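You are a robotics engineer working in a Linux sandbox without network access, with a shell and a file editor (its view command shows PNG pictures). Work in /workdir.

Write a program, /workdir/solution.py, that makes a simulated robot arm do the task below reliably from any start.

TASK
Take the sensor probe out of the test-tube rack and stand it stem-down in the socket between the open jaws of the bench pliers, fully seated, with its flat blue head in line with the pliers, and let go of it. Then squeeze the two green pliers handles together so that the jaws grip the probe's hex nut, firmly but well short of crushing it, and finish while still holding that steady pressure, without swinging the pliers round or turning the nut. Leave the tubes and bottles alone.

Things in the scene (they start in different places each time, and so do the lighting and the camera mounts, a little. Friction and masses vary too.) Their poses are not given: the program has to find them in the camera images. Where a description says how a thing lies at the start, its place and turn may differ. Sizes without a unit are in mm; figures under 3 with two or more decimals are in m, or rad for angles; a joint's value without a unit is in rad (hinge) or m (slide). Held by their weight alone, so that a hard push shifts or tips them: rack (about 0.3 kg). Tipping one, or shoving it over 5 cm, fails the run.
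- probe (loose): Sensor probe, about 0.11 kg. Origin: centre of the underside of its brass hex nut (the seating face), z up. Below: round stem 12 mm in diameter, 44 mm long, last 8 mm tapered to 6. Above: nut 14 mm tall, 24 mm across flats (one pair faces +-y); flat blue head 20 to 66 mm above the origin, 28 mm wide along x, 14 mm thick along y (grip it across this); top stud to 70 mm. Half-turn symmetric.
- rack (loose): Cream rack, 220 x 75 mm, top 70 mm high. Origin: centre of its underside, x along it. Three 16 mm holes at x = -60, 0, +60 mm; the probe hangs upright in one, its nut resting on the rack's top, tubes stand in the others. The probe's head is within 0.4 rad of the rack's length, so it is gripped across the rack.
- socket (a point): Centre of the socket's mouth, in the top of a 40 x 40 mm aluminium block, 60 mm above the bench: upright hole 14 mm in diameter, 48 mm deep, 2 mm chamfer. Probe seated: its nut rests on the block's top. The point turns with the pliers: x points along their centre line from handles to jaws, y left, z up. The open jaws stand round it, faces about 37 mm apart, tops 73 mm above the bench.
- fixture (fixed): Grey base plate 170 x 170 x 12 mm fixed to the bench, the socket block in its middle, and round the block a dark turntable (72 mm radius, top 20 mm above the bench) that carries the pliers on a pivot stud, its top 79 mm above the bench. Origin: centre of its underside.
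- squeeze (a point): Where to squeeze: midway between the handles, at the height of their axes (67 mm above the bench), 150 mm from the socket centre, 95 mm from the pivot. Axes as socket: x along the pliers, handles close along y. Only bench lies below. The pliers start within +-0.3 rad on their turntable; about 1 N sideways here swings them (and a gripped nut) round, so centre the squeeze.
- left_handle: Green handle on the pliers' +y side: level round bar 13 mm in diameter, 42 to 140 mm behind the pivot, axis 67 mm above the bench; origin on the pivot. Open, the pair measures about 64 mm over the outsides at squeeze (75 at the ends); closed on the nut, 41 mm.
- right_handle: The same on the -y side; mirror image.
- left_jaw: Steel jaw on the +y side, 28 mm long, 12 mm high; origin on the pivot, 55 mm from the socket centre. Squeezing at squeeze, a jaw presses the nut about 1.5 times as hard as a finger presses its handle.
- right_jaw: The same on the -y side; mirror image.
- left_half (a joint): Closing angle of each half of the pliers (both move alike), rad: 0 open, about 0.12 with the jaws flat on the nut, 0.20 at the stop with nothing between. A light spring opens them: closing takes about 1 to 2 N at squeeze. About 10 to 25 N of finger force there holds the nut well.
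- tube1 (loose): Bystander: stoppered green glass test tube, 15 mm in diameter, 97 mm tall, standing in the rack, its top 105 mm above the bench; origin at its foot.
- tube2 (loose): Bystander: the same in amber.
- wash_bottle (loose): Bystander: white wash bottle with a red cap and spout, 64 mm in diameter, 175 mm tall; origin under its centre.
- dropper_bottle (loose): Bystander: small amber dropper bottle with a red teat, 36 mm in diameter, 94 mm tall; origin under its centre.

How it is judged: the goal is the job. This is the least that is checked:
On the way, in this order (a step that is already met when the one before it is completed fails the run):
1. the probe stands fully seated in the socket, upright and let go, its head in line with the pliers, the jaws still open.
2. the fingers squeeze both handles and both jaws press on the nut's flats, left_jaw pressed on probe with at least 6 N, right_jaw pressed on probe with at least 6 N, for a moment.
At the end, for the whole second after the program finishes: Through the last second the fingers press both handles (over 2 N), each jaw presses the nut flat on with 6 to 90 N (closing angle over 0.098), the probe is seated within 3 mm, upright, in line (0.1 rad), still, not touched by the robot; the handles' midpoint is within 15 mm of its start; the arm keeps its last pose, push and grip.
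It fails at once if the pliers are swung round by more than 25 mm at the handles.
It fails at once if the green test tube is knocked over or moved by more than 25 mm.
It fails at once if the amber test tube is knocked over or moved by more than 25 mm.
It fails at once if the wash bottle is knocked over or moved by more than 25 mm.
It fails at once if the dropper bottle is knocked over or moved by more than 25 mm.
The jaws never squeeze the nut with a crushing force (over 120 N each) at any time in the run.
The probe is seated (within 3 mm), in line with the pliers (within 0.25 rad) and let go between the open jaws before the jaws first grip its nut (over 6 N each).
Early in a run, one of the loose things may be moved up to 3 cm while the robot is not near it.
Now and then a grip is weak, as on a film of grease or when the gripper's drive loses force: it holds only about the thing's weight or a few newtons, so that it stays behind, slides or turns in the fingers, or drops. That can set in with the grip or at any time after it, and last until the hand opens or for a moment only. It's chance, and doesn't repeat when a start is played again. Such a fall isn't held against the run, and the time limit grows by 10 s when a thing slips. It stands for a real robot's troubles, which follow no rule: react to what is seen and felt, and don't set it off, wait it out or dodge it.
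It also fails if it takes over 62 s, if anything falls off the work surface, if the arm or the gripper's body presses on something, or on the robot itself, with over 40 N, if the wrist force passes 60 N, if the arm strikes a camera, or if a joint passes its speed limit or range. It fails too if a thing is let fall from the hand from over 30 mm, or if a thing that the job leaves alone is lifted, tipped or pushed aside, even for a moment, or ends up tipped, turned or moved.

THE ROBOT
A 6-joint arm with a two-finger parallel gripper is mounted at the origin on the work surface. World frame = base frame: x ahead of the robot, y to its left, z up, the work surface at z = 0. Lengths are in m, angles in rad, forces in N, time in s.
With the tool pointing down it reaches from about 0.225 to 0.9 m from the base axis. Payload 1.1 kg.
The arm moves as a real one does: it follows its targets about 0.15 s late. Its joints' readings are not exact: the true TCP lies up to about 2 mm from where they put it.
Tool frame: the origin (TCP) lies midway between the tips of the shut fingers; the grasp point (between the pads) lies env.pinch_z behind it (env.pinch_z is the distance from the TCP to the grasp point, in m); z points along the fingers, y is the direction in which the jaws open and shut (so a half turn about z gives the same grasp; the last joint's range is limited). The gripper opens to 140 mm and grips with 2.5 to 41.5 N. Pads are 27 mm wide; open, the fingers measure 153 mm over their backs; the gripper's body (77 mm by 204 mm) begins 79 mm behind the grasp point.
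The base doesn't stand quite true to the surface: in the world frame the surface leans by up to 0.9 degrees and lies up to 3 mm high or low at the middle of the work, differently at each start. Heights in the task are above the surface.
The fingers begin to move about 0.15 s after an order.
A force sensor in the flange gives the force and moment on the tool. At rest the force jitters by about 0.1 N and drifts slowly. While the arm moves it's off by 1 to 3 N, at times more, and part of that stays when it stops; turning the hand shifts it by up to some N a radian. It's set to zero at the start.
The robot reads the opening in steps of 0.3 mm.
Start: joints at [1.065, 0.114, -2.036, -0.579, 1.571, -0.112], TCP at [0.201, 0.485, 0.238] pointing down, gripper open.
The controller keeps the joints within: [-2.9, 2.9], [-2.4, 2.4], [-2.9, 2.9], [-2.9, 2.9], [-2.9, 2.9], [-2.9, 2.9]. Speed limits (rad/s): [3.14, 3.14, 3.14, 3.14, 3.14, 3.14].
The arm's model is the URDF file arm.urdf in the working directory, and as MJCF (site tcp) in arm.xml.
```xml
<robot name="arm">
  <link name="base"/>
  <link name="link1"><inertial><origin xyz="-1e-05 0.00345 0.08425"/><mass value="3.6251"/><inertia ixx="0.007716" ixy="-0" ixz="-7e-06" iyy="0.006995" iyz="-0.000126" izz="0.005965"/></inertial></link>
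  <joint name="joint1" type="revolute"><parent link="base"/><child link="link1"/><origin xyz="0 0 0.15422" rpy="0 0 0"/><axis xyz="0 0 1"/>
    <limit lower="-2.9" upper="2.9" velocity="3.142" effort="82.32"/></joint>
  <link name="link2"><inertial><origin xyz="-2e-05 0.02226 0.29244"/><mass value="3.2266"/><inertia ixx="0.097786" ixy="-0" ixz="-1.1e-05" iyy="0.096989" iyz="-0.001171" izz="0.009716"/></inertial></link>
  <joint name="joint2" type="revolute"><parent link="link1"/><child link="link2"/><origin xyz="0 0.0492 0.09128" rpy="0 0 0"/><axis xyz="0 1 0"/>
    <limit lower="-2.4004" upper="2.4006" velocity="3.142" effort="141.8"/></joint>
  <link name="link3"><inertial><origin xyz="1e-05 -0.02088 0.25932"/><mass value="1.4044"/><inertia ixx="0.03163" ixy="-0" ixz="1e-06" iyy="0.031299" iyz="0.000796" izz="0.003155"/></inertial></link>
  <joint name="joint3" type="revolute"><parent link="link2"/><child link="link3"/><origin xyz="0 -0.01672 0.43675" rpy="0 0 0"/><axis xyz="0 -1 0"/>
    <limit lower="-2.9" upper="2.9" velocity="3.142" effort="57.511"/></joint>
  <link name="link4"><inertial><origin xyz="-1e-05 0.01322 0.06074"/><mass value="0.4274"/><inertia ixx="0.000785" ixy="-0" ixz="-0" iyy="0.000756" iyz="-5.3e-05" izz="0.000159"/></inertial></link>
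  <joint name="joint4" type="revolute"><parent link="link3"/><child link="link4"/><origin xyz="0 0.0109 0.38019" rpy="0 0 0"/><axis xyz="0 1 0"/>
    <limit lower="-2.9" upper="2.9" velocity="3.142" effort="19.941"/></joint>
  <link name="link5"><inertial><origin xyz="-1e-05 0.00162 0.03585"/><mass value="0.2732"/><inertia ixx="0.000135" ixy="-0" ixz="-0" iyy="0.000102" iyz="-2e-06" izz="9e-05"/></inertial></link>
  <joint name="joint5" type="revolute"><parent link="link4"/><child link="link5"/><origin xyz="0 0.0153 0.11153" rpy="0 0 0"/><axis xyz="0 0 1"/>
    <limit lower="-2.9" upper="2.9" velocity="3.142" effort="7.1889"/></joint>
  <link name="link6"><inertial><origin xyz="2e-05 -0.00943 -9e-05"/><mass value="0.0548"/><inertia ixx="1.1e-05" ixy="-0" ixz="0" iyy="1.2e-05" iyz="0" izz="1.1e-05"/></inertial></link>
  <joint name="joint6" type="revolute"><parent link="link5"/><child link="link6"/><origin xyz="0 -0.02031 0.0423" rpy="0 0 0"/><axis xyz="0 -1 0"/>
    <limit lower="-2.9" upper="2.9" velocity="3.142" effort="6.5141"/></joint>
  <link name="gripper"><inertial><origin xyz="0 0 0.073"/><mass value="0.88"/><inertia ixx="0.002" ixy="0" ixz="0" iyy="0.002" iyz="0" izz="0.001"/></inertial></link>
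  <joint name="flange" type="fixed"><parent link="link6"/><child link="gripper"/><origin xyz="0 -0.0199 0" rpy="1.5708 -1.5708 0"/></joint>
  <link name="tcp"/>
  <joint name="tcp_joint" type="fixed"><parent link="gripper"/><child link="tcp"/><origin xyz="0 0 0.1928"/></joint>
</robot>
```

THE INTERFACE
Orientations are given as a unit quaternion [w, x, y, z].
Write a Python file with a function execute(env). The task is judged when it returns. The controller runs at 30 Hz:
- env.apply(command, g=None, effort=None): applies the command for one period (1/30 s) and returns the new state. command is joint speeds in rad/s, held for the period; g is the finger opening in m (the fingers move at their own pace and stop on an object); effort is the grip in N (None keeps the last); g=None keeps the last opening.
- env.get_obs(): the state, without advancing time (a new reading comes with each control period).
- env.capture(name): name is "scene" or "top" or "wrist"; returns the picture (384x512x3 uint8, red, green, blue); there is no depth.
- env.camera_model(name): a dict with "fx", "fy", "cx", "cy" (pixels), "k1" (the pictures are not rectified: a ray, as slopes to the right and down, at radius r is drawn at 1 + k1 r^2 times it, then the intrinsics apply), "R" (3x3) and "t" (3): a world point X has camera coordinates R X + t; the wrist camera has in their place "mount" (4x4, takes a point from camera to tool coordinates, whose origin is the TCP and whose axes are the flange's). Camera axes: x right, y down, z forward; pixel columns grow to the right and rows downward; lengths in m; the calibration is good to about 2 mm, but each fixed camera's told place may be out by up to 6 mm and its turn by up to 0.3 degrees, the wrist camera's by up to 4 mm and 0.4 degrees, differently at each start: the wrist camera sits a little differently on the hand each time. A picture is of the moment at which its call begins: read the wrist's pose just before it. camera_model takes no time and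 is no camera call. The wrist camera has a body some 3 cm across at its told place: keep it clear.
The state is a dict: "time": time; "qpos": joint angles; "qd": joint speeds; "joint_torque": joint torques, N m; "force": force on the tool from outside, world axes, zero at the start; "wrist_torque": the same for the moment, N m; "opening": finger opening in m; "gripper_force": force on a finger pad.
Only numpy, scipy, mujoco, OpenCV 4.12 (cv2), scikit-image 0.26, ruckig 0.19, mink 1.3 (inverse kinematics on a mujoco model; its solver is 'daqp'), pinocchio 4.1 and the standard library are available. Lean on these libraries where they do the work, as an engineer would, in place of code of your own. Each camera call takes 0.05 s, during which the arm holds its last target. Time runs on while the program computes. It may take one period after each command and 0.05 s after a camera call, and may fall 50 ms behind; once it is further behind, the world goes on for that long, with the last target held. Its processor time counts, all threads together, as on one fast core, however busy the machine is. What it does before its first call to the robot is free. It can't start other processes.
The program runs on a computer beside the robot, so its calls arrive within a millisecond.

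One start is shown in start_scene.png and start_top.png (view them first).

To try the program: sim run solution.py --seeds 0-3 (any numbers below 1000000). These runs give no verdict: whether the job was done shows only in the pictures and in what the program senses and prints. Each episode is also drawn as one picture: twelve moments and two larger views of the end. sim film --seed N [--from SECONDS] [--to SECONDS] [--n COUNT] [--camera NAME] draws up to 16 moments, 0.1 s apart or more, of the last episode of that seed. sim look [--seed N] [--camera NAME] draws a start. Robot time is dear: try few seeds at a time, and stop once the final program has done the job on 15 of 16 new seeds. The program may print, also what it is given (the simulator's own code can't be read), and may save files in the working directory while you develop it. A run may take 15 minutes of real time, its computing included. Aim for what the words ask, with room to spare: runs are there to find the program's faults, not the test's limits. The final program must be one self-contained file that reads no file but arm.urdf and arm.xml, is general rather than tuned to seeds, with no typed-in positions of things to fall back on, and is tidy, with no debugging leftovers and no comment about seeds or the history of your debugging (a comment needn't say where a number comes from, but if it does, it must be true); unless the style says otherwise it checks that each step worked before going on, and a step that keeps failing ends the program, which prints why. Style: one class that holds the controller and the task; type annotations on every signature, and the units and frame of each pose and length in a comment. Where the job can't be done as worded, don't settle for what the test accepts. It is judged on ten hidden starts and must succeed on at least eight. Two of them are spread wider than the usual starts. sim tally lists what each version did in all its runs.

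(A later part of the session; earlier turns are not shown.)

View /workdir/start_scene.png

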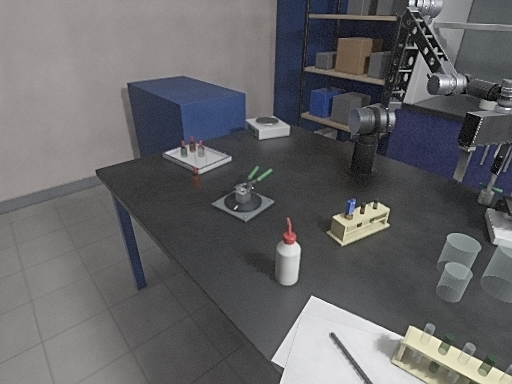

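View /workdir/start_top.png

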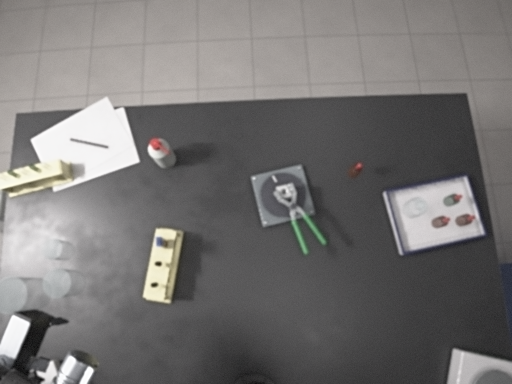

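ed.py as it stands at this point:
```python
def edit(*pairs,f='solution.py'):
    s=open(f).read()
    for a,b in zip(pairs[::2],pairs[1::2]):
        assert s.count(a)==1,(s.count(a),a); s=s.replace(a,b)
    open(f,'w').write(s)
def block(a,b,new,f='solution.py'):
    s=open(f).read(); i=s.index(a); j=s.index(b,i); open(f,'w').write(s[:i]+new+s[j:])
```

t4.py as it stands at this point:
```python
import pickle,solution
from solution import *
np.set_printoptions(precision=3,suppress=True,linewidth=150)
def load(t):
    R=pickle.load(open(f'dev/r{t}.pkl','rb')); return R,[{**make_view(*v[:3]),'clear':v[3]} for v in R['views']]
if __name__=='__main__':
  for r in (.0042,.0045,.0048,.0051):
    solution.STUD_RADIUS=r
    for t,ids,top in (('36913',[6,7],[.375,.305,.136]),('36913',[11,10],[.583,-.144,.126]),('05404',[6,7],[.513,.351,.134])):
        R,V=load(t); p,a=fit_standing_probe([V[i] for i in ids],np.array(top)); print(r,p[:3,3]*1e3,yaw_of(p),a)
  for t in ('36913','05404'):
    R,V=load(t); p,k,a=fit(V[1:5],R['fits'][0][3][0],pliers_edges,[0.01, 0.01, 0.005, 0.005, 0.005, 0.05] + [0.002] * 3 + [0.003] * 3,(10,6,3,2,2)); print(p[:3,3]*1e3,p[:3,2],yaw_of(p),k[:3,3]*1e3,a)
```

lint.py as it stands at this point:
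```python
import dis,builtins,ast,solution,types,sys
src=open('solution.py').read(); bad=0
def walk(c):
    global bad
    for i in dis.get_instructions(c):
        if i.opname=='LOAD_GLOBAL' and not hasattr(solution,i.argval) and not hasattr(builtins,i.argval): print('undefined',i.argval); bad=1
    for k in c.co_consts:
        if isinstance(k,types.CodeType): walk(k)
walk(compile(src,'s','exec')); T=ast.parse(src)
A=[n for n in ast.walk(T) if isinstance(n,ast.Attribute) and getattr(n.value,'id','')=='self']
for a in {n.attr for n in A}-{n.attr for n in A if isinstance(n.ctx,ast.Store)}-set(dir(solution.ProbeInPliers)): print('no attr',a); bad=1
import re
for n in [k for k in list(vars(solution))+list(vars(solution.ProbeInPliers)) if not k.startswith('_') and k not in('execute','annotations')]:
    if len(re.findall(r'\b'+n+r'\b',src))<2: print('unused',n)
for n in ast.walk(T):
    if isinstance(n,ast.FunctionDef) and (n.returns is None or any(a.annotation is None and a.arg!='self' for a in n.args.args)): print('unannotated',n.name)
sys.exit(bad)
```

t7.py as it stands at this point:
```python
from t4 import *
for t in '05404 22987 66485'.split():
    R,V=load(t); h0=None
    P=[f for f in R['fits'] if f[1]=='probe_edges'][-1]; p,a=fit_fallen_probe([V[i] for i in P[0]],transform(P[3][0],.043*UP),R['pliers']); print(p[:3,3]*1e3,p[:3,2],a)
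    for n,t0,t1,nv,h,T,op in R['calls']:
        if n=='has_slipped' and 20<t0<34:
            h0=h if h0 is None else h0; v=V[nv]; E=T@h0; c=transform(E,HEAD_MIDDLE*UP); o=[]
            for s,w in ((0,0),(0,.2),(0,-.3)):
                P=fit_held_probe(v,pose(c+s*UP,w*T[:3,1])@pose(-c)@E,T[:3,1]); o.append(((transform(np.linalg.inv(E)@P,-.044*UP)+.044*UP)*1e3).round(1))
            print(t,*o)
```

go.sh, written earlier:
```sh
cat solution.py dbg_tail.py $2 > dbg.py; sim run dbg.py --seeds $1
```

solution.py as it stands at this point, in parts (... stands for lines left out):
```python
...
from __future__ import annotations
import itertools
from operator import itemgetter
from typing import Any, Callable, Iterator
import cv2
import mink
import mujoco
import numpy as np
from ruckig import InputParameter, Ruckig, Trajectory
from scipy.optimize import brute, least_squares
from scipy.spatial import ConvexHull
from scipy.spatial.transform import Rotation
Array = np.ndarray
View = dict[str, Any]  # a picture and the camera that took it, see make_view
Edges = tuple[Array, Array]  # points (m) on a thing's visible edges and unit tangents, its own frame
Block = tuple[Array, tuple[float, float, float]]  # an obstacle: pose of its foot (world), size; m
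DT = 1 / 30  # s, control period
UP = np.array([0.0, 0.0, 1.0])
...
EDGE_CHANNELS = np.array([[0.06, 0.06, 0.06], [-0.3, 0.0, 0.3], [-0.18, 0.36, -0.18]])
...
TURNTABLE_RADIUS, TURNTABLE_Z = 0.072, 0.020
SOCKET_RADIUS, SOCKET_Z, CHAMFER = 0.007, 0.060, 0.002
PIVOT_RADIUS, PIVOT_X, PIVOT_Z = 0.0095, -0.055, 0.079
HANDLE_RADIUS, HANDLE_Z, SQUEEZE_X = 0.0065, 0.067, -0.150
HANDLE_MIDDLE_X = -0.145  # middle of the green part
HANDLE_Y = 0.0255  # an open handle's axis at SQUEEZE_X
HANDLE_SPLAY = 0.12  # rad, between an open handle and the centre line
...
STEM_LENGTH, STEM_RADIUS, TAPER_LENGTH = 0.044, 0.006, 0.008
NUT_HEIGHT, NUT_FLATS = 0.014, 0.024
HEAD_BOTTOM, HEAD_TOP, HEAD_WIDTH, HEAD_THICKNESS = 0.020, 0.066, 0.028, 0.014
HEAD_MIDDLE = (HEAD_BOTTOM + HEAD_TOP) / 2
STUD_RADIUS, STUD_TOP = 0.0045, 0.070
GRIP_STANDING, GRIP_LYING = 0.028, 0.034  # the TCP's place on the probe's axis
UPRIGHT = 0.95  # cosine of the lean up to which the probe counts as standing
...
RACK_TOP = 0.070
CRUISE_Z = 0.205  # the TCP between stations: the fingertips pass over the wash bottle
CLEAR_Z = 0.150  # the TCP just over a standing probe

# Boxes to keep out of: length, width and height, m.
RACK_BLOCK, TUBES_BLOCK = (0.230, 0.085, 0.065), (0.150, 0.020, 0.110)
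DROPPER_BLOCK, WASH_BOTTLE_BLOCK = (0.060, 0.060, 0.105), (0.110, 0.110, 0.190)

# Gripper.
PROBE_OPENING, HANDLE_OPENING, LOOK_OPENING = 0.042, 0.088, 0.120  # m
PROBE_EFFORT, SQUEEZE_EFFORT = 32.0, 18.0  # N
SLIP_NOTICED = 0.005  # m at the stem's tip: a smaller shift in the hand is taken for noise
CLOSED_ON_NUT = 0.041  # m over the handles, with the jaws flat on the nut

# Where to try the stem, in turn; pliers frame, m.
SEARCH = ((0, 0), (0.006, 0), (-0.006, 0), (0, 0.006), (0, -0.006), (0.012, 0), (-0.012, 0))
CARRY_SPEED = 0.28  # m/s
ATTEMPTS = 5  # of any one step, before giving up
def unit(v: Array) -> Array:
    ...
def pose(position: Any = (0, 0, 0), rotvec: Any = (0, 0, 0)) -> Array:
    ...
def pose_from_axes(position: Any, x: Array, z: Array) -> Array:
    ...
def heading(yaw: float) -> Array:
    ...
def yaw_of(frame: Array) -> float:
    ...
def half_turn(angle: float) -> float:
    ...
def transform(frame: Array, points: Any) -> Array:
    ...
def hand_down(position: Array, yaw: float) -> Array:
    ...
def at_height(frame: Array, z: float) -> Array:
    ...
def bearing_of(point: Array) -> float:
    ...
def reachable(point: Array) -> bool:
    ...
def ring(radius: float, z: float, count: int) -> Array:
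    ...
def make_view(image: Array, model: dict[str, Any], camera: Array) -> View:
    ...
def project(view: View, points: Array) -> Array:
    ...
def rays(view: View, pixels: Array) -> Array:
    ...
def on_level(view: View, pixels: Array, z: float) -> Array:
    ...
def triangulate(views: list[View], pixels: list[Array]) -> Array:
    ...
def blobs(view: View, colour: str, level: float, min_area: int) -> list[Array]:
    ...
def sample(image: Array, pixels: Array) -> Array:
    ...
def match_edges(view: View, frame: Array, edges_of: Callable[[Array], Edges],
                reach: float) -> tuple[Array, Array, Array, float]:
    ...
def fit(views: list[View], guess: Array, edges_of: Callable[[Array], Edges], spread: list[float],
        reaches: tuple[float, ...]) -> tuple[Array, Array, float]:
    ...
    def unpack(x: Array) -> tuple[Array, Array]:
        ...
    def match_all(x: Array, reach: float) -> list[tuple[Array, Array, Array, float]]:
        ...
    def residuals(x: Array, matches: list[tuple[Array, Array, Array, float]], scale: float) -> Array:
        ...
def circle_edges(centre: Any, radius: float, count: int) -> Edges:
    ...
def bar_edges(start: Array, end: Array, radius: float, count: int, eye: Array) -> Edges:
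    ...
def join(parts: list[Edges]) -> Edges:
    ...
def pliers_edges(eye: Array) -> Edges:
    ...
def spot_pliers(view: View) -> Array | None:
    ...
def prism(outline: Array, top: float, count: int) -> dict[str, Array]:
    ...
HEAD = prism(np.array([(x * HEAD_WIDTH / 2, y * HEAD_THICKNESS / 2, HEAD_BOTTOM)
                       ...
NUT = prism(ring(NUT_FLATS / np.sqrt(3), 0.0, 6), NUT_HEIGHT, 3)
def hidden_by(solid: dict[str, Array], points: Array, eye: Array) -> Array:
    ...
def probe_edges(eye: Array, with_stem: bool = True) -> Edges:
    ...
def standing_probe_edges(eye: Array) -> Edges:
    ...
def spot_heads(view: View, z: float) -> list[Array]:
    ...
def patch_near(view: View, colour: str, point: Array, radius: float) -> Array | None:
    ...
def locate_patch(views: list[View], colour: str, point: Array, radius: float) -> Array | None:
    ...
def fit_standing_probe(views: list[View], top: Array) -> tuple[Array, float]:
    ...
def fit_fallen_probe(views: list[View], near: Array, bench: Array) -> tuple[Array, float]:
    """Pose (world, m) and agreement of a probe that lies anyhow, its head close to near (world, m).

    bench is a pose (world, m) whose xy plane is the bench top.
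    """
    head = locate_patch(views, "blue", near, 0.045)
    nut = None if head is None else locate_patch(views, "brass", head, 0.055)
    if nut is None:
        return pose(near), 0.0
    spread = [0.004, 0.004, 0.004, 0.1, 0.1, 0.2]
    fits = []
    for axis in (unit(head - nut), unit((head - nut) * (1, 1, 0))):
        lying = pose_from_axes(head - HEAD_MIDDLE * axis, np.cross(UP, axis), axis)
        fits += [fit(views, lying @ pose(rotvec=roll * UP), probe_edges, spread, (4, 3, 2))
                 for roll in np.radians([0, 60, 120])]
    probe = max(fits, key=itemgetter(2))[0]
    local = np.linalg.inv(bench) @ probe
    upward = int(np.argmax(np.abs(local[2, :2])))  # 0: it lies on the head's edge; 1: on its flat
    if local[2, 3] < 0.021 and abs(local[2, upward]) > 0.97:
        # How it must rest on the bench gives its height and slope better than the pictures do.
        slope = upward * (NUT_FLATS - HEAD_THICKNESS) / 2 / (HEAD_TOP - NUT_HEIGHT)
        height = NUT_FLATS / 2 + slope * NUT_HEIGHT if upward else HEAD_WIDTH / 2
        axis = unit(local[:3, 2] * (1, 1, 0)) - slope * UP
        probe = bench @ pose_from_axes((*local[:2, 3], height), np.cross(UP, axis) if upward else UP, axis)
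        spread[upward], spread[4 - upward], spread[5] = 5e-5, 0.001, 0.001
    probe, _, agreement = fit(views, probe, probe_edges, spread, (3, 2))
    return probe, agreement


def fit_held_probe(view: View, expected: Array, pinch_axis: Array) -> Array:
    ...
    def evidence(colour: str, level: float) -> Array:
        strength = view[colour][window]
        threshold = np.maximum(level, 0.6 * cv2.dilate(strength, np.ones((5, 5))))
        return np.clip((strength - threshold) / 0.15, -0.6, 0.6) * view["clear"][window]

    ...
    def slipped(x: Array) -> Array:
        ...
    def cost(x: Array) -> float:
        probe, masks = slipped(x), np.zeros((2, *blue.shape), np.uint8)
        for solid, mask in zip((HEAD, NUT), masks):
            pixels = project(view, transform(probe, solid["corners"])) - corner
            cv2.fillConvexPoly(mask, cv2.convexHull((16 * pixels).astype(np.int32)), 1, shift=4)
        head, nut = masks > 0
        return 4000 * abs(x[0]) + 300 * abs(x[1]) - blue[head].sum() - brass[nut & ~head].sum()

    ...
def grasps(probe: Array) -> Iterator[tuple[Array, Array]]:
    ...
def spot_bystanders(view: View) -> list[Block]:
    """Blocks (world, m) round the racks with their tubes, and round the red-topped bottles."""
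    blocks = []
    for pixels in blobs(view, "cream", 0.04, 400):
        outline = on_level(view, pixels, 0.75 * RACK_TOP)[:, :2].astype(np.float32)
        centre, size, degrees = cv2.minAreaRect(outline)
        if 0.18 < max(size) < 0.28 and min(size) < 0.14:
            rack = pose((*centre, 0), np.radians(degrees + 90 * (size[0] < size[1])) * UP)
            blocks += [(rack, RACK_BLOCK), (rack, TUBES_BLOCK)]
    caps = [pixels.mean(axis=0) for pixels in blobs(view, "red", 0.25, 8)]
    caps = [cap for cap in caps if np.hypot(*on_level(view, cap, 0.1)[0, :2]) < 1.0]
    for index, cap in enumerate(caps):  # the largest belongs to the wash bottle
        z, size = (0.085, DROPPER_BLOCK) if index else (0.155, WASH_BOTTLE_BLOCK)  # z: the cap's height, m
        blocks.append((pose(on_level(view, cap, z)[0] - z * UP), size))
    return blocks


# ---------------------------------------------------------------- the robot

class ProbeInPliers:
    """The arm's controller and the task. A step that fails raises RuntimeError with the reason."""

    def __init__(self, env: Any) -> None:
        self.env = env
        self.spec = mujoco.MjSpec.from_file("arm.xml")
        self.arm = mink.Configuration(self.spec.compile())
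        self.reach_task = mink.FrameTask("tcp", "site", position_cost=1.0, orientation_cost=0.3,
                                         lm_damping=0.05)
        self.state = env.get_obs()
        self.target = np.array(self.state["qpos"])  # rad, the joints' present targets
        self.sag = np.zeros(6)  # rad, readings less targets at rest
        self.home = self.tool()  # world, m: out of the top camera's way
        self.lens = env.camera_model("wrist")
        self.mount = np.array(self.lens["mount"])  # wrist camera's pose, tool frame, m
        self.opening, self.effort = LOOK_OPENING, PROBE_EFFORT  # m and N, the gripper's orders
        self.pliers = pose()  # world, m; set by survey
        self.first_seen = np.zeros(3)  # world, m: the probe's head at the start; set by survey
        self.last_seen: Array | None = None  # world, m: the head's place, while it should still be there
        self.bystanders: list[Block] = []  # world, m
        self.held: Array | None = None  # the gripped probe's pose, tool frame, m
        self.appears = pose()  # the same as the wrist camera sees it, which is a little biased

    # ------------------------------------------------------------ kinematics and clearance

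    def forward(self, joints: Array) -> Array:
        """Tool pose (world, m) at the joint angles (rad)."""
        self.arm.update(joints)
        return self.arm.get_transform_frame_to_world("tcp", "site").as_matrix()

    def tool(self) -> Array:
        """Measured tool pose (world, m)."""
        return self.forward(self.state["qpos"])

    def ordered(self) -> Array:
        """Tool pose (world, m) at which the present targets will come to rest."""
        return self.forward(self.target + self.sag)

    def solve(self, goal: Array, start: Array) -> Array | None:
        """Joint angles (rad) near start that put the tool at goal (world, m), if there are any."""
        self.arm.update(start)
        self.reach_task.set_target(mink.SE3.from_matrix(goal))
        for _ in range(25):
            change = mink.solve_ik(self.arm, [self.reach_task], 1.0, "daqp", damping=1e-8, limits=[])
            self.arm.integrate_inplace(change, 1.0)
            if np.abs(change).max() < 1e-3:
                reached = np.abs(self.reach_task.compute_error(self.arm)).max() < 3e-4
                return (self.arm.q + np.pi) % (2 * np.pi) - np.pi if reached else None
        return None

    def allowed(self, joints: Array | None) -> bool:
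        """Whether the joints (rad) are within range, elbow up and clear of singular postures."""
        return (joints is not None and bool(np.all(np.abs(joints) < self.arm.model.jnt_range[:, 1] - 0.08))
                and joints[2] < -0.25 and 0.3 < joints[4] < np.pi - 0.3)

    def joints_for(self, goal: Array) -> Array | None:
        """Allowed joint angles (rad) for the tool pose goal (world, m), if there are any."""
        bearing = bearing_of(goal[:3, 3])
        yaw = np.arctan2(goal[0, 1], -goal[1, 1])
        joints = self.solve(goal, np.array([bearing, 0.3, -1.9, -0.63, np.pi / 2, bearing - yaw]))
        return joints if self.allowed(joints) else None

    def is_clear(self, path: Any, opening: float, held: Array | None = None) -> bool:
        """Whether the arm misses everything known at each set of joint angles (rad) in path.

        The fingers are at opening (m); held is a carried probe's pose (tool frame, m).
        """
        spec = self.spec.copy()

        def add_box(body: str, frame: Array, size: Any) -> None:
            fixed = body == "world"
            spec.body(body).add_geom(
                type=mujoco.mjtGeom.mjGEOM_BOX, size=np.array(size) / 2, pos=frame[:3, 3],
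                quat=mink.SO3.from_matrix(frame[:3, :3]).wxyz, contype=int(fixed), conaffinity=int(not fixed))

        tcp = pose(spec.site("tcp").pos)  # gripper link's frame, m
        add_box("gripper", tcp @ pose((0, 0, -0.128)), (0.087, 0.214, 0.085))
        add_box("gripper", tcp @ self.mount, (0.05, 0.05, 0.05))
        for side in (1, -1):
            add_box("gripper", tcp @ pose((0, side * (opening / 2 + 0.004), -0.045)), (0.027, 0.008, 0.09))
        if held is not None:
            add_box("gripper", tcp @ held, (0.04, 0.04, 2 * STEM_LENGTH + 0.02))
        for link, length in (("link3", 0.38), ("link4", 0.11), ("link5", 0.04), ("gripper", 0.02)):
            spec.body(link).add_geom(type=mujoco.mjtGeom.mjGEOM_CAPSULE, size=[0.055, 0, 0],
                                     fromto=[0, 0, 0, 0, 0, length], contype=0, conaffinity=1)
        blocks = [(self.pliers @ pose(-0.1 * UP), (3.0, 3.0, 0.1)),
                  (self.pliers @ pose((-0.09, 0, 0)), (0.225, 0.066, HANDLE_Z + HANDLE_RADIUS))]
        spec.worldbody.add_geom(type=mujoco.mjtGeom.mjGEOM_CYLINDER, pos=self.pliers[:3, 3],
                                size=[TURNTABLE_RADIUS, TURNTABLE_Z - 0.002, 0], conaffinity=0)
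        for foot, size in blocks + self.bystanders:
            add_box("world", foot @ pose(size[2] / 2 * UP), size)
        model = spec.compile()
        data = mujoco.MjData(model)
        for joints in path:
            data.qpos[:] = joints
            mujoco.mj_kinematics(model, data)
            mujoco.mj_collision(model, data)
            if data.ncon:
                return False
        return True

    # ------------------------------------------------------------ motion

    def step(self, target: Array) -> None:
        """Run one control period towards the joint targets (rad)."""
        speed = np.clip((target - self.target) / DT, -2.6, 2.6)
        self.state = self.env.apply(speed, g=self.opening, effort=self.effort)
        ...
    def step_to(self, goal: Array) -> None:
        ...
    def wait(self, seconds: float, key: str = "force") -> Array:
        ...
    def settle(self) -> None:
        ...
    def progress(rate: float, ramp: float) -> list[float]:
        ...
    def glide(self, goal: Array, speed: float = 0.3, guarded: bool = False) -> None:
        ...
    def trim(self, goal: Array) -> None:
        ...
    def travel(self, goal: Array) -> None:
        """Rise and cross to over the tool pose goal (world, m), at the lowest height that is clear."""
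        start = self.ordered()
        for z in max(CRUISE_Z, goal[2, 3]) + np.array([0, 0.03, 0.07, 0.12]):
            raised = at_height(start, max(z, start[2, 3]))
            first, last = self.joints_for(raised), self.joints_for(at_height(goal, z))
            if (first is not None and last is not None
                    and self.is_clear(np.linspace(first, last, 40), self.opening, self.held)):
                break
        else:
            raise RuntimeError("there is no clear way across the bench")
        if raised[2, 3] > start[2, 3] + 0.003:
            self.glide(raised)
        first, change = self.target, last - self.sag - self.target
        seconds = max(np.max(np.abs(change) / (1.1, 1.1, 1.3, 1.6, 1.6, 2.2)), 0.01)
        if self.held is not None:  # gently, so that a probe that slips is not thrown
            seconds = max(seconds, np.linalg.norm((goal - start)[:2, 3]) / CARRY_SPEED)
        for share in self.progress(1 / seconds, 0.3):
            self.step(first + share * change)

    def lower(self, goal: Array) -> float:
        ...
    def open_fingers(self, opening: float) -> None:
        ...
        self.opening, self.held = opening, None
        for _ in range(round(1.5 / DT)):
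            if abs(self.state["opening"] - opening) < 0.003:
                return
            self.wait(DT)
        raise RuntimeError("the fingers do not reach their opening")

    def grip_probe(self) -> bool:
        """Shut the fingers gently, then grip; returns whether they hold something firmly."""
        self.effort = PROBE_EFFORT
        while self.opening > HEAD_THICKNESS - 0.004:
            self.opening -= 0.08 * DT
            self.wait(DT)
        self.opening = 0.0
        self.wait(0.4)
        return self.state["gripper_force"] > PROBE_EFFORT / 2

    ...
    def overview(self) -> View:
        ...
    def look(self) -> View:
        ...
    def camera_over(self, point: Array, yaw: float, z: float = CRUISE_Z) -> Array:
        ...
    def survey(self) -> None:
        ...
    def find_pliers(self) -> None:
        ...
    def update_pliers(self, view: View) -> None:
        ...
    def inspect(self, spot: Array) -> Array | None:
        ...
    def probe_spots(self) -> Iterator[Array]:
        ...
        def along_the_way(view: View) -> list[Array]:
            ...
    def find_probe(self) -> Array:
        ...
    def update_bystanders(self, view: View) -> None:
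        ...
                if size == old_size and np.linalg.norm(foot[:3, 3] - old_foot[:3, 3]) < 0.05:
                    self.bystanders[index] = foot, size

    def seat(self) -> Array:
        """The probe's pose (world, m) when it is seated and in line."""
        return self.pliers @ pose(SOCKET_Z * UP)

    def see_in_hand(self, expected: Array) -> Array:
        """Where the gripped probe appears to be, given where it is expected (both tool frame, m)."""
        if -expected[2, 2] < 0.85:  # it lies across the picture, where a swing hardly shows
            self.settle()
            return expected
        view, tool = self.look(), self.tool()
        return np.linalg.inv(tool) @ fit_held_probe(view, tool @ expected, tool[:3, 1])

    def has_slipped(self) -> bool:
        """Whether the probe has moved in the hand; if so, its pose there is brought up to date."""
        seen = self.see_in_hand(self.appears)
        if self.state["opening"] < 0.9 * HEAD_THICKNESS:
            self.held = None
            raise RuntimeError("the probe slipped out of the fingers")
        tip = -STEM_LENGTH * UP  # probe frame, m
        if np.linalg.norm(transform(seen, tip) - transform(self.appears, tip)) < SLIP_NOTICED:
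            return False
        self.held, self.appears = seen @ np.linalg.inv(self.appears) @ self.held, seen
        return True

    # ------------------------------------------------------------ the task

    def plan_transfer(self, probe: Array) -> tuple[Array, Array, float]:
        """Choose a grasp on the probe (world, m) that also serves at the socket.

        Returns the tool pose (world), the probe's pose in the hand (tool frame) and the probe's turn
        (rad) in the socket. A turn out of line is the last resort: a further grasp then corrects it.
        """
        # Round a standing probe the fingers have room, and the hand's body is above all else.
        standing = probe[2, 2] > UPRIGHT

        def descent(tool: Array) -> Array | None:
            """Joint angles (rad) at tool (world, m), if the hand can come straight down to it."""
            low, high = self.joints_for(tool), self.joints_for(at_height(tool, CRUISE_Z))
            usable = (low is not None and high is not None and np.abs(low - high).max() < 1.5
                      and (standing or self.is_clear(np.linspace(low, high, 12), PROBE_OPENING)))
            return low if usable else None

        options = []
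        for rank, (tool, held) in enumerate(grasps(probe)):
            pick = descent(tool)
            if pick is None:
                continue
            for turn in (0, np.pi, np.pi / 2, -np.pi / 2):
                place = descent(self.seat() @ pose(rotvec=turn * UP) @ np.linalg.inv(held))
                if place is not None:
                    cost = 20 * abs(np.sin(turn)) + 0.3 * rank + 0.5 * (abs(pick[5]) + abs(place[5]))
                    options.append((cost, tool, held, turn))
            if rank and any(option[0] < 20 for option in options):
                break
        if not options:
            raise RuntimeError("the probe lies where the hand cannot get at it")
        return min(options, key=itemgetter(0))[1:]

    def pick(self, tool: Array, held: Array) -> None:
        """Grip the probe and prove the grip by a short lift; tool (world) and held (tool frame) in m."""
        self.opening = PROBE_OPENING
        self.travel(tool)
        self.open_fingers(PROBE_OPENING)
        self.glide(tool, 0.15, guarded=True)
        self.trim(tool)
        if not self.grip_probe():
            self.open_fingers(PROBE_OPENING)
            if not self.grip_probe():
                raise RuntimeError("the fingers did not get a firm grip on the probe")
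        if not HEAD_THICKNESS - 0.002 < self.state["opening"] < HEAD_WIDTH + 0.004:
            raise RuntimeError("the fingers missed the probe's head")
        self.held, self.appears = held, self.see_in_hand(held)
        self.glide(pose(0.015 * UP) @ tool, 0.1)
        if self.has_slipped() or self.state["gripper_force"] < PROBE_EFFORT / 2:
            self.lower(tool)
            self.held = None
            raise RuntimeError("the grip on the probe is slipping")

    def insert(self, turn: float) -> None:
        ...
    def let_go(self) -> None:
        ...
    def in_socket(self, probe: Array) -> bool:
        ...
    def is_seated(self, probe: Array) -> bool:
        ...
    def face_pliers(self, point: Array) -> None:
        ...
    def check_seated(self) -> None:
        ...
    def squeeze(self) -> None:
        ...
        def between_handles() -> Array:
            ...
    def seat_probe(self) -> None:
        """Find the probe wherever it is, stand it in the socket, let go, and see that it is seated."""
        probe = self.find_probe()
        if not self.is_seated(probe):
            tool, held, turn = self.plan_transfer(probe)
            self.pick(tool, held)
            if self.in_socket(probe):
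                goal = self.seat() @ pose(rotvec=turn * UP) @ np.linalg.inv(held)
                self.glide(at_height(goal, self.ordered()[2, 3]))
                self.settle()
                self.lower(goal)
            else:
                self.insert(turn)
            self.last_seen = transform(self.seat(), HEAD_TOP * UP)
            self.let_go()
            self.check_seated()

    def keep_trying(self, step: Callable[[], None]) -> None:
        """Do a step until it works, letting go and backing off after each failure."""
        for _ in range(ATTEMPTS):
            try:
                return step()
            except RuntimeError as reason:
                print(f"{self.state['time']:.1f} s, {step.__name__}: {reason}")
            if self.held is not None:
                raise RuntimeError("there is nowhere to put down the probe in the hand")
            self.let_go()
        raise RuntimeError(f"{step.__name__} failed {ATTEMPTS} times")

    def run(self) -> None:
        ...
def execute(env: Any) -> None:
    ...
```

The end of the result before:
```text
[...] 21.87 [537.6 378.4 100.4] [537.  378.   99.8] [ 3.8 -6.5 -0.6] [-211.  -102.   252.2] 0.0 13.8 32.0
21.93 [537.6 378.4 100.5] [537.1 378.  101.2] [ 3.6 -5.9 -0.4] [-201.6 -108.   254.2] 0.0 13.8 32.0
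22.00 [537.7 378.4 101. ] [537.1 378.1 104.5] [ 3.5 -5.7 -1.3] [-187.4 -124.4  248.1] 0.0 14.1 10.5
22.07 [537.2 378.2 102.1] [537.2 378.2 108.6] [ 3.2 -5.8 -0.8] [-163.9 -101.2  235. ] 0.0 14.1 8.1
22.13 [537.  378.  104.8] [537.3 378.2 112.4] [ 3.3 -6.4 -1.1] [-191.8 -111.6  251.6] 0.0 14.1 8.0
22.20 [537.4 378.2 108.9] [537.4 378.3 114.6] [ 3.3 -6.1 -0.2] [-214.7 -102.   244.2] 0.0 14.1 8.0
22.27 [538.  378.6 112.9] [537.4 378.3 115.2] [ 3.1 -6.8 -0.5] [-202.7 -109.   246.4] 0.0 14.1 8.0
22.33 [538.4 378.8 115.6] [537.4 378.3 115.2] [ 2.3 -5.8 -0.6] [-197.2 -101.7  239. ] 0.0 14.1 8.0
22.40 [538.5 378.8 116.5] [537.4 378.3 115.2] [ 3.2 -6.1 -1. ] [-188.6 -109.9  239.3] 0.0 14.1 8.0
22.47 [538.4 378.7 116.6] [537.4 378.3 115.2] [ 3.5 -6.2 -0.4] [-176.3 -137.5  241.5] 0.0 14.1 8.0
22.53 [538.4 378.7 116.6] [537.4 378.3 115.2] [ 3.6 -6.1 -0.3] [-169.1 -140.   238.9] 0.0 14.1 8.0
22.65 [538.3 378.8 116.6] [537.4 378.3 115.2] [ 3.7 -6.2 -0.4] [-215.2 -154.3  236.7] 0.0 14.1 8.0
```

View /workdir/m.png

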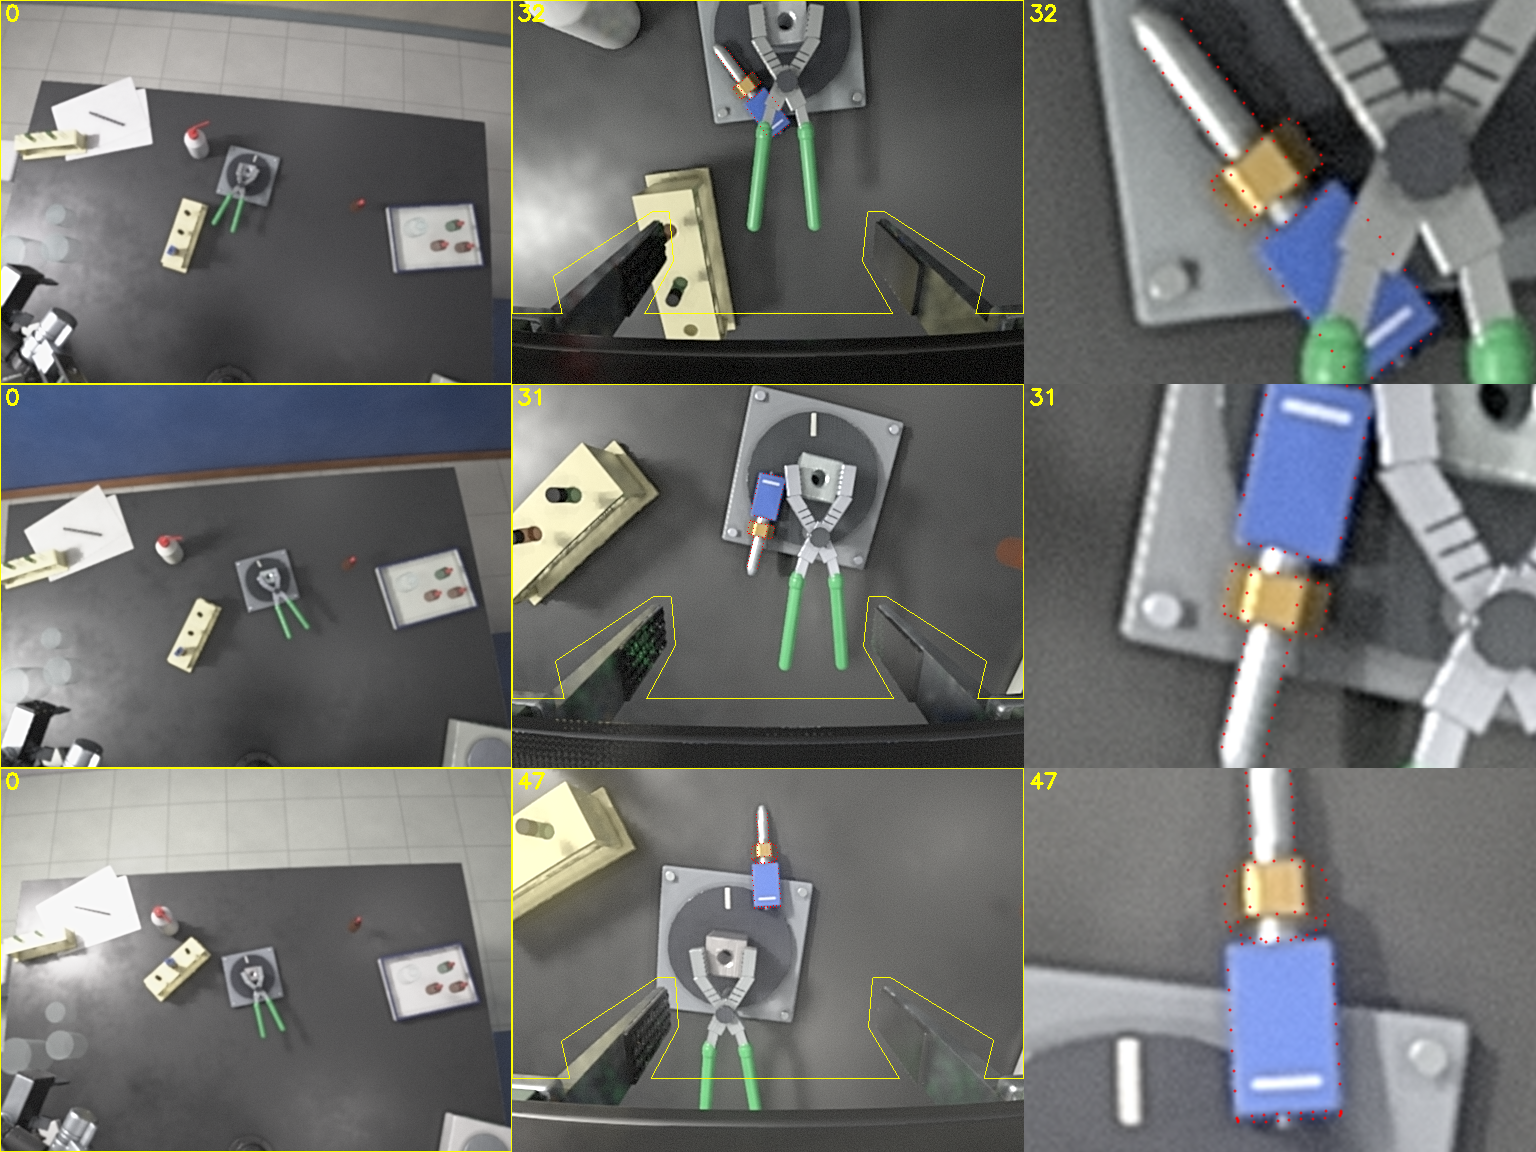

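```bash
cd /workdir; python - <<'E'
from ed import *
edit('''    if local[2, 3] < 0.021 and abs(local[2, upward]) > 0.97:
''','''    slope = upward * (NUT_FLATS - HEAD_THICKNESS) / 2 / (HEAD_TOP - NUT_HEIGHT)
    if local[2, 3] < 0.021 and abs(local[2, upward]) > 0.97 and abs(local[2, 2] + slope) < 0.1:
''','''        slope = upward * (NUT_FLATS - HEAD_THICKNESS) / 2 / (HEAD_TOP - NUT_HEIGHT)
        height''','        height',
'return np.clip((strength - threshold) / 0.15, -0.6, 0.6) *','return np.clip((strength - threshold) / 0.15, -0.15, 0.6) *',
'4000 * abs(x[0]) + 300 * abs(x[1])','1000 * abs(x[0]) + 500 * abs(x[1])')
block('    def plan_transfer','    def pick(','''    def plan_transfer(self, probe: Array) -> tuple[Array, Array, float] | None:
        """Choose a grasp on the probe (world, m) that also serves at the socket, if there is one.

        Returns the tool pose (world, m), the probe's pose in the hand (tool frame, m) and its turn
        (rad) in the socket. A turn out of line is the last resort: a further grasp then corrects it.
        """
        # Round a standing probe the fingers have room, and the hand's body is above all else.
        reach = self.joints_for if probe[2, 2] > UPRIGHT else self.descent
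        options = []
        for rank, (tool, held) in enumerate(grasps(probe)):
            pick = reach(tool)
            if pick is None:
                continue
            for turn in (0, np.pi, np.pi / 2, -np.pi / 2):
                place = reach(self.seat() @ pose(rotvec=turn * UP) @ np.linalg.inv(held))
                if place is not None:
                    cost = 20 * abs(np.sin(turn)) + 0.3 * rank + 0.5 * (abs(pick[5]) + abs(place[5]))
                    options.append((cost, tool, held, turn))
            if rank and any(option[0] < 20 for option in options):
                break
        return min(options, key=itemgetter(0))[1:] if options else None

    def move_to_open_bench(self, probe: Array) -> None:
        """Take a hemmed-in fallen probe (world, m) by its stem and lay it where there is room."""
        axis = unit(probe[:3, 2] * (1, 1, 0))
        picks = (pose_from_axes(transform(probe, z * UP) - STEM_RADIUS * UP, side * axis, -UP)
                 for z in (-0.017, -0.030) for side in (1, -1))
        tool = next((pick for pick in picks if self.descent(pick, STEM_OPENING) is not None), None)
        middle = (self.first_seen + self.pliers[:3, 3]) / 2
        offsets = sorted(itertools.product(np.arange(-0.28, 0.29, 0.04), repeat=2), key=np.linalg.norm)
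        places = (hand_down(np.append(middle[:2] + offset, self.pliers[2, 3] + 0.015), 0.0) for offset in offsets)
        place = next((place for place in places if reachable(place[:3, 3]) and all(
            self.descent(place @ pose((x, 0, 0)), opening) is not None
            for x in (0, -0.08, 0.08) for opening in (0.0, 0.08))), None)
        if tool is None or place is None:
            raise RuntimeError("the probe lies where the hand cannot get at it")
        self.take_hold(tool, STEM_OPENING)
        self.held = np.linalg.inv(tool) @ probe
        drawn_out = pose(0.008 * UP - 0.05 * axis) @ tool  # its head may lie under the pliers
        if self.descent(drawn_out, STEM_OPENING) is not None:
            self.glide(pose(0.008 * UP) @ tool, 0.1)
            self.glide(drawn_out, 0.1)
        self.travel(place)
        lowest = transform(place @ self.held, [*HEAD["corners"], *NUT["corners"], -STEM_LENGTH * UP])[:, 2].min()
        place = pose((self.pliers[2, 3] - lowest) * UP) @ place
        self.glide(pose(0.015 * UP) @ place, guarded=True)
        self.settle()
        self.lower(place)
        self.last_seen = transform(place @ self.held, HEAD_MIDDLE * UP)
        self.let_go()

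    def take_hold(self, tool: Array, opening: float) -> None:
        """Come down to the tool pose (world, m) with the fingers at opening (m), and grip the probe."""
        self.opening = opening
        self.travel(tool)
        self.open_fingers(opening)
        self.glide(tool, 0.15, guarded=True)
        self.trim(tool)
        if not self.grip_probe():
            self.open_fingers(opening)
            if not self.grip_probe():
                raise RuntimeError("the fingers did not get a firm grip on the probe")
        if not EMPTY_HAND < self.state["opening"] < HEAD_WIDTH + 0.004:
            raise RuntimeError("the fingers missed the probe")

''')
block('''        self.opening = PROBE_OPENING
        self.travel(tool)''','        self.held, self.appears = held','        self.take_hold(tool, PROBE_OPENING)\n')
edit('    # ------------------------------------------------------------ motion','''    def descent(self, tool: Array, opening: float = PROBE_OPENING) -> Array | None:
        """Joint angles (rad) at the tool pose (world, m), if the way down is clear at opening (m)."""
        low, high = self.joints_for(tool), self.joints_for(at_height(tool, CRUISE_Z))
        usable = (low is not None and high is not None and np.abs(low - high).max() < 1.5
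                  and self.is_clear(np.linspace(low, high, 12), opening))
        return low if usable else None

    # ------------------------------------------------------------ motion''',
'< 0.9 * HEAD_THICKNESS','< EMPTY_HAND',
'PROBE_OPENING, HANDLE_OPENING, LOOK_OPENING = 0.042','EMPTY_HAND = 0.009  # m: fingers shut further than this hold nothing\nSTEM_OPENING, PROBE_OPENING, HANDLE_OPENING, LOOK_OPENING = 0.026, 0.042',
'''        if not self.is_seated(probe):
            tool, held, turn = self.plan_transfer(probe)
''','''        if not self.is_seated(probe):
''')
block('        if not self.is_seated(probe):\n            self.pick','    def keep_trying','''        if self.is_seated(probe):
            return
        plan = self.plan_transfer(probe)
        if plan is None:
            self.move_to_open_bench(probe)
            raise RuntimeError("the probe's head was hemmed in, so the probe was moved first")
        tool, held, turn = plan
        self.pick(tool, held)
        if self.in_socket(probe):
            goal = self.seat() @ pose(rotvec=turn * UP) @ np.linalg.inv(held)
            self.glide(at_height(goal, self.ordered()[2, 3]))
            self.settle()
            self.lower(goal)
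        else:
            self.insert(turn)
        self.last_seen = transform(self.seat(), HEAD_TOP * UP)
        self.let_go()
        self.check_seated()

''')
edit('''            if self.held is not None:
                raise RuntimeError("there''','''            if self.held is not None and self.state["opening"] > EMPTY_HAND:
                raise RuntimeError("there''')
E
cat > t7.py <<'E'
from t4 import *
import glob
for f in sorted(glob.glob('dev/r*.pkl')):
    t=f[5:10]; R,V=load(t); prev=None
    for n,t0,t1,nv,h,T,op in R['calls']:
        if n=='grip_probe': prev=None
        if n=='see_in_hand' and op>.01 and T[2,2]<-.99:
            if prev is None: prev=np.linalg.inv(T)@fit_held_probe(V[nv],T@pose_from_axes((0,0,.026),heading(0),-UP),T[:3,1]); continue
            E=T@prev; c=transform(E,HEAD_MIDDLE*UP); o=[]
            for s,w in ((0,0),(.012,0),(0,.2),(.02,-.2)):
                P=fit_held_probe(V[nv],pose(c+s*UP,w*T[:3,1])@pose(-c)@E,T[:3,1]); o.append(((transform(np.linalg.inv(E)@P,-.044*UP)+.044*UP)[[0,2]]*1e3).round(1))
            print(t,round(t0),*o)
E
python lint.py; python t7.py
```

```text
05404 14 [-0.  1.] [-0.  1.] [11.9 10.7] [-2.6 -9.7]
07954 13 [-0.  0.] [-0.  0.] [14.4 16.1] [-22.7  -5.2]
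07954 17 [-3.5 -2.9] [-3.6 -2.9] [14.9 13.3] [-23.7  -8.9]
07954 29 [-1.7 -2. ] [-1.8 -2. ] [ 0. -0.] [-23.2  -7.1]
22987 14 [-0.  0.] [-0.  0.] [14.6 15.2] [ -1.6 -13.5]
29401 14 [0. 2.] [-0.  2.] [14.4 16.1] [-21.8  -0.4]
32300 13 [  0. -10.] [ -0. -10.] [15.5 10.4] [-25.1 -16.7]
32300 22 [ -0. -14.] [  0. -14.] [15.9  8.5] [-25.1 -16.7]
32300 31 [-0.  2.] [0. 2.] [14.4 16.1] [-17.1  22.7]
32300 34 [-3.5 -4.9] [-3.6 -3.9] [-1.7  0. ] [-23.9  -9.9]
56409 13 [0. 2.] [-0.  2.] [14.8 14.2] [-22.7  -5.2]
56409 15 [ -1.7 -24. ] [ -1.9 -25. ] [ -0.2 -16.3] [-25.3 -16.6]
56409 17 [  0.  -22.9] [  0.8 -20. ] [ -0.4 -15.1] [-22.2  -9.4]
56409 19 [  0.  -22.9] [  0.8 -20. ] [  2.7 -13.2] [-22.8 -12.3]
56492 14 [0. 0.] [-0.2  0. ] [15.1 12.3] [-23.7  -7.9]
66485 14 [0. 0.] [0. 0.] [14.8 14.2] [-21.8  -0.4]
93216 13 [0. 0.] [-0.  0.] [14.6 15.2] [-21.6   0.6]
```

```bash
cd /workdir; cp solution.py keep.py; for p in "0.3 300 1000" "0.45 300 1000"; do set -- $p; sed "s/0.15, -0.15, 0.6/0.15, -$1, 0.6/; s/1000 \* abs(x\[0\]) + 500/$3 * abs(x[0]) + $2/" keep.py > solution.py; echo $p; python t7.py; done
```

```text
0.3 300 1000
05404 14 [-1.7  0. ] [-1.8  1. ] [-1.7  0. ] [ -2.8 -10.7]
07954 13 [0. 0.] [-0.5 -2. ] [ 0. -0.] [-32.    5.4]
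07954 17 [-1.7 -1. ] [-0.6 -3. ] [-1.5 -1. ] [-23.7  -4.9]
07954 29 [-1.7 -1. ] [-0.5 -2. ] [-1.5 -1. ] [-23.5  -4.9]
22987 14 [-0.  0.] [-0.2 -1. ] [0. 0.] [  1.5 -13. ]
29401 14 [-0.  0.] [-0.2  1. ] [-0.2  1. ] [-33.6  13.1]
32300 13 [  0. -14.] [ -0.5 -13. ] [ 4.5 -4.8] [-35.9 -13.7]
32300 22 [ -0. -16.] [ -0.5 -18. ] [ 6.6 -6.6] [-35.9 -13.7]
32300 31 [-0.  0.] [-0.5  1. ] [-0. -0.] [-29.8   7.7]
32300 34 [-1.7 -1. ] [-2.4 -2. ] [-1.5 -1. ] [-23.5  -3.9]
56409 13 [-1.7 -2. ] [-2. -2.] [-1.5 -0.9] [ -1. -17.]
56409 15 [ -5.2 -29.8] [ -2.1 -28. ] [ -4.6 -19.9] [-48.5  -8.3]
56409 17 [ -3.5 -30.9] [  0.6 -23. ] [ -2.7 -20.6] [-24.2 -17. ]
56409 19 [ -3.5 -30.9] [  0.6 -23. ] [ -0. -17.] [-24.2 -17. ]
56492 14 [-0.  0.] [-0.5 -1. ] [-0.  0.] [  0.5 -15.8]
66485 14 [0. 0.] [0. 0.] [ 0. -0.] [  0.1 -13.3]
93216 13 [0. 0.] [-0.  0.] [-0.2  1. ] [-34.6  14.7]
0.45 300 1000
05404 14 [-1.7 -1. ] [-1.8 -1. ] [-1.7  0. ] [ -3.  -11.6]
07954 13 [0. 0.] [-0.5 -2. ] [ 0. -0.] [-32.    5.4]
07954 17 [-1.7 -1. ] [-0.6 -3. ] [-1.5 -1. ] [-23.7  -4.9]
07954 29 [-1.7 -1. ] [-0.5 -2. ] [-1.5 -1. ] [-23.5  -4.9]
22987 14 [1.7 1. ] [1.3 0. ] [1.5 1. ] [  2.7 -13.7]
29401 14 [-0.  0.] [-0.2  1. ] [-0.2  1. ] [-33.6  13.1]
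32300 13 [  0. -14.] [ -0.5 -15. ] [ 0.  -8.7] [-35.9 -13.7]
32300 22 [ -0. -16.] [ -0.5 -18. ] [  2.2 -10.6] [-35.9 -13.7]
32300 31 [-0.  0.] [-0.5  1. ] [-0. -0.] [-29.8   7.7]
32300 34 [-1.7 -2. ] [-2.4 -2. ] [-1.5 -1. ] [-23.5  -3.9]
56409 13 [ 0. -1.] [-0.5 -2. ] [-1.7  0. ] [-23.5  -4.9]
56409 15 [ -3.5 -31.9] [ -4.1 -27.9] [ -2.8 -20.1] [-47.1  -8. ]
56409 17 [ -1.7 -33. ] [ -1.4 -28. ] [  0.2 -18.1] [-26.3 -16.5]
56409 19 [ -1.7 -33. ] [ -1.4 -28. ] [  0.2 -18.1] [-23.4 -11.1]
56492 14 [-0.  0.] [-0.5 -1. ] [-0.  0.] [  0.5 -15.8]
66485 14 [0. 0.] [0. 0.] [ 0. -0.] [  0.1 -13.3]
93216 13 [0. 0.] [-0.  2.] [-0.2  1. ] [-34.6  14.7]
```

```bash
cd /workdir; sed "s/0.15, -0.15, 0.6/0.15, -0.3, 0.6/; s/1000 \* abs(x\[0\]) + 500/1000 * abs(x[0]) + 300/" keep.py > solution.py; bash go.sh 7-9 drop.py | grep -v -e see_in -e 'slipped ->' -e update_pl| cut -c1-170
```

```text
seed 7: ran (41.32 s, 1.38 s of it while the program computed)
  peaks (forces smoothed over 0.04 s; joint_speed as a share of its limit): {'wrist_N': 2.57, 'joint_speed': 0.7}
  printed:
    TAG 93216
           spot_heads [array([0.386, 0.195, 0.136])]
      0.0-  6.4 find_pliers ->  [661.7 11.0 -0.4 yaw -0.280 z [-0.002 -0.008  1.   ]][2.0 1.1 0.3 yaw -0.000 z [-0.    -0.003  1.   ]] 0.9252 | open 120.0 gf 0.0
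           fit_standing_probe [386.6 197.5 69.9 yaw 2.785 z [ 0. -0.  1.]] 0.8048
      9.2-  9.2 plan_transfer -> [386.6 197.5 97.9 yaw -0.357 z [-0.  0. -1.]] [0.0 0.0 28.0 yaw 3.142 z [-0. -0. -1.]] 3.1416  | open 120.0 gf 0.0
     11.2- 12.0 grip_probe -> True  | open 13.8 gf 31.9
    DROPPED 14.4667 0.054977393307413774
    15.7 s, seat_probe: the probe slipped out of the fingers
           spot_heads [array([0.567, 0.045, 0.03 ])]
           fit_fallen_probe [626.0 64.8 29.2 yaw -1.208 z [-0.926 -0.362 -0.107]] 0.6618
     21.5- 21.5 plan_transfer ->   | open 120.0 gf 0.0
    21.5 s, seat_probe: the probe lies where the hand cannot get at it
           fit_fallen_probe [626.0 64.8 29.3 yaw -1.203 z [-0.925 -0.365 -0.106]] 0.6636
     27.4- 27.4 plan_transfer ->   | open 120.0 gf 0.0
    27.4 s, seat_probe: the probe lies where the hand cannot get at it
           fit_fallen_probe [626.0 64.9 29.7 yaw -1.205 z [-0.925 -0.365 -0.109]] 0.6789
     33.1- 33.1 plan_transfer ->   | open 120.0 gf 0.0
    33.1 s, seat_probe: the probe lies where the hand cannot get at it
           fit_fallen_probe [626.0 64.8 29.4 yaw -1.205 z [-0.925 -0.365 -0.106]] 0.6665
     39.0- 39.0 plan_transfer ->   | open 120.0 gf 0.0
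    39.0 s, seat_probe: the probe lies where the hand cannot get at it
    Stopped: seat_probe failed 5 times.
seed 8: stopped at 62.00 s: out of time (62.0 s, 0.7 s of it while the program computed)
  peaks (forces smoothed over 0.04 s; joint_speed as a share of its limit): {'wrist_N': 10.28, 'joint_speed': 0.7}
  printed:
    TAG 29401
           spot_heads [array([0.39 , 0.184, 0.136])]
      0.0-  6.7 find_pliers ->  [592.1 -86.7 -2.0 yaw 0.387 z [0.008 0.001 1.   ]][1.3 0.7 0.3 yaw -0.000 z [-0.001 -0.002  1.   ]] 0.8861 | open 120.0 gf 0.0
           fit_standing_probe [387.5 186.8 69.3 yaw 2.380 z [0. 0. 1.]] 0.8729
      9.7-  9.7 plan_transfer -> [387.5 186.8 97.3 yaw -0.762 z [-0. -0. -1.]] [0.0 0.0 28.0 yaw -3.142 z [ 0.  0. -1.]] 3.1416  | open 120.0 gf 0.0
     12.1- 13.0 grip_probe -> True  | open 13.8 gf 32.0
    DROPPED 15.8 0.3362756451157157
    16.8 s, seat_probe: the probe slipped out of the fingers
           spot_heads [array([ 0.56 , -0.043,  0.03 ])]
           fit_fallen_probe [515.1 -55.2 26.9 yaw 1.743 z [ 0.982  0.16  -0.097]] 0.7609
     21.7- 21.7 plan_transfer ->   | open 120.0 gf 0.0
     24.6- 25.2 grip_probe -> True  | open 11.2 gf 32.0
     29.4- 30.1 lower -> 0.0081  | open 11.2 gf 32.0
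    31.2 s, seat_probe: the probe's head was hemmed in, so the probe was moved first
           fit_fallen_probe [427.2 -30.8 14.8 yaw 1.577 z [0.999 0.005 0.041]] 0.7900
     36.7- 36.7 plan_transfer ->   | open 120.0 gf 0.0
     39.8- 40.4 grip_probe -> False  | open 11.8 gf 5.6
     40.6- 41.2 grip_probe -> True  | open 11.2 gf 32.0
     45.4- 46.4 lower -> 0.0031  | open 11.2 gf 32.0
    47.6 s, seat_probe: the probe's head was hemmed in, so the probe was moved first
           fit_fallen_probe [429.1 -31.1 15.0 yaw 1.584 z [0.998 0.01  0.066]] 0.8312
     53.1- 53.1 plan_transfer -> [463.0 -30.7 23.3 yaw 0.010 z [-0.518 -0.005 -0.855]] [-24.7 0.0 24.6 yaw -1.571 z [ 0.819  0.    -0.574]] 0  | open 120.0 gf 0.0
     56.0- 56.9 grip_probe -> True  | open 27.0 gf 32.0
seed 9: ran (45.28 s, 0.16 s of it while the program computed)
  peaks (forces smoothed over 0.04 s; joint_speed as a share of its limit): {'wrist_N': 14.91, 'joint_speed': 0.7}
  printed:
    TAG 56492
           spot_heads [array([0.601, 0.22 , 0.136])]
      0.0-  6.6 find_pliers ->  [557.6 -26.8 -2.3 yaw 0.293 z [0.012 0.002 1.   ]][-1.1 2.1 0.6 yaw -0.000 z [-0. -0.  1.]] 0.8854 | open 120.0 gf 0.0
           fit_standing_probe [592.9 214.3 66.2 yaw 1.904 z [0. 0. 1.]] 0.8638
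      9.4-  9.4 plan_transfer -> [592.9 214.3 94.2 yaw 1.904 z [-0. -0. -1.]] [0.0 0.0 28.0 yaw 0.000 z [-0.  0. -1.]] 0  | open 120.0 gf 0.0
     12.1- 12.9 grip_probe -> True  | open 13.8 gf 32.0
    DROPPED 15.6333 0.39142159130034415
    16.4 s, seat_probe: the probe slipped out of the fingers
           spot_heads []
           spot_heads [array([ 0.637, -0.046,  0.03 ])]
           fit_fallen_probe [677.7 -32.1 13.0 yaw -1.216 z [-0.918 -0.339  0.206]] 0.6836
     23.1- 23.1 plan_transfer -> [646.5 -43.6 23.0 yaw 0.354 z [ 0.368  0.136 -0.92 ]] [26.7 0.0 22.3 yaw 1.571 z [-0.819 -0.    -0.574]] 3.1416  | open 120.0 gf 0.0
     26.0- 26.8 grip_probe -> True  | open 27.3 gf 32.0
     31.4- 34.5 lower -> 0.0042  | open 27.3 gf 32.0
           fit_standing_probe [559.1 -25.7 60.5 yaw 0.252 z [0. 0. 1.]] 0.8777
     35.3- 38.6 check_seated ->   | open 88.1 gf 0.0
     38.6- 44.0 squeeze ->   | open 39.6 gf 18.0
    Done: holding the handles 39.6 mm across with 18.0 N.
seed 7 drawn, picture: /workdir/pics/film_26_7.png
seed 8 drawn, picture: /workdir/pics/film_26_8.png
seed 9 drawn, picture: /workdir/pics/film_26_9.png
3 run
```

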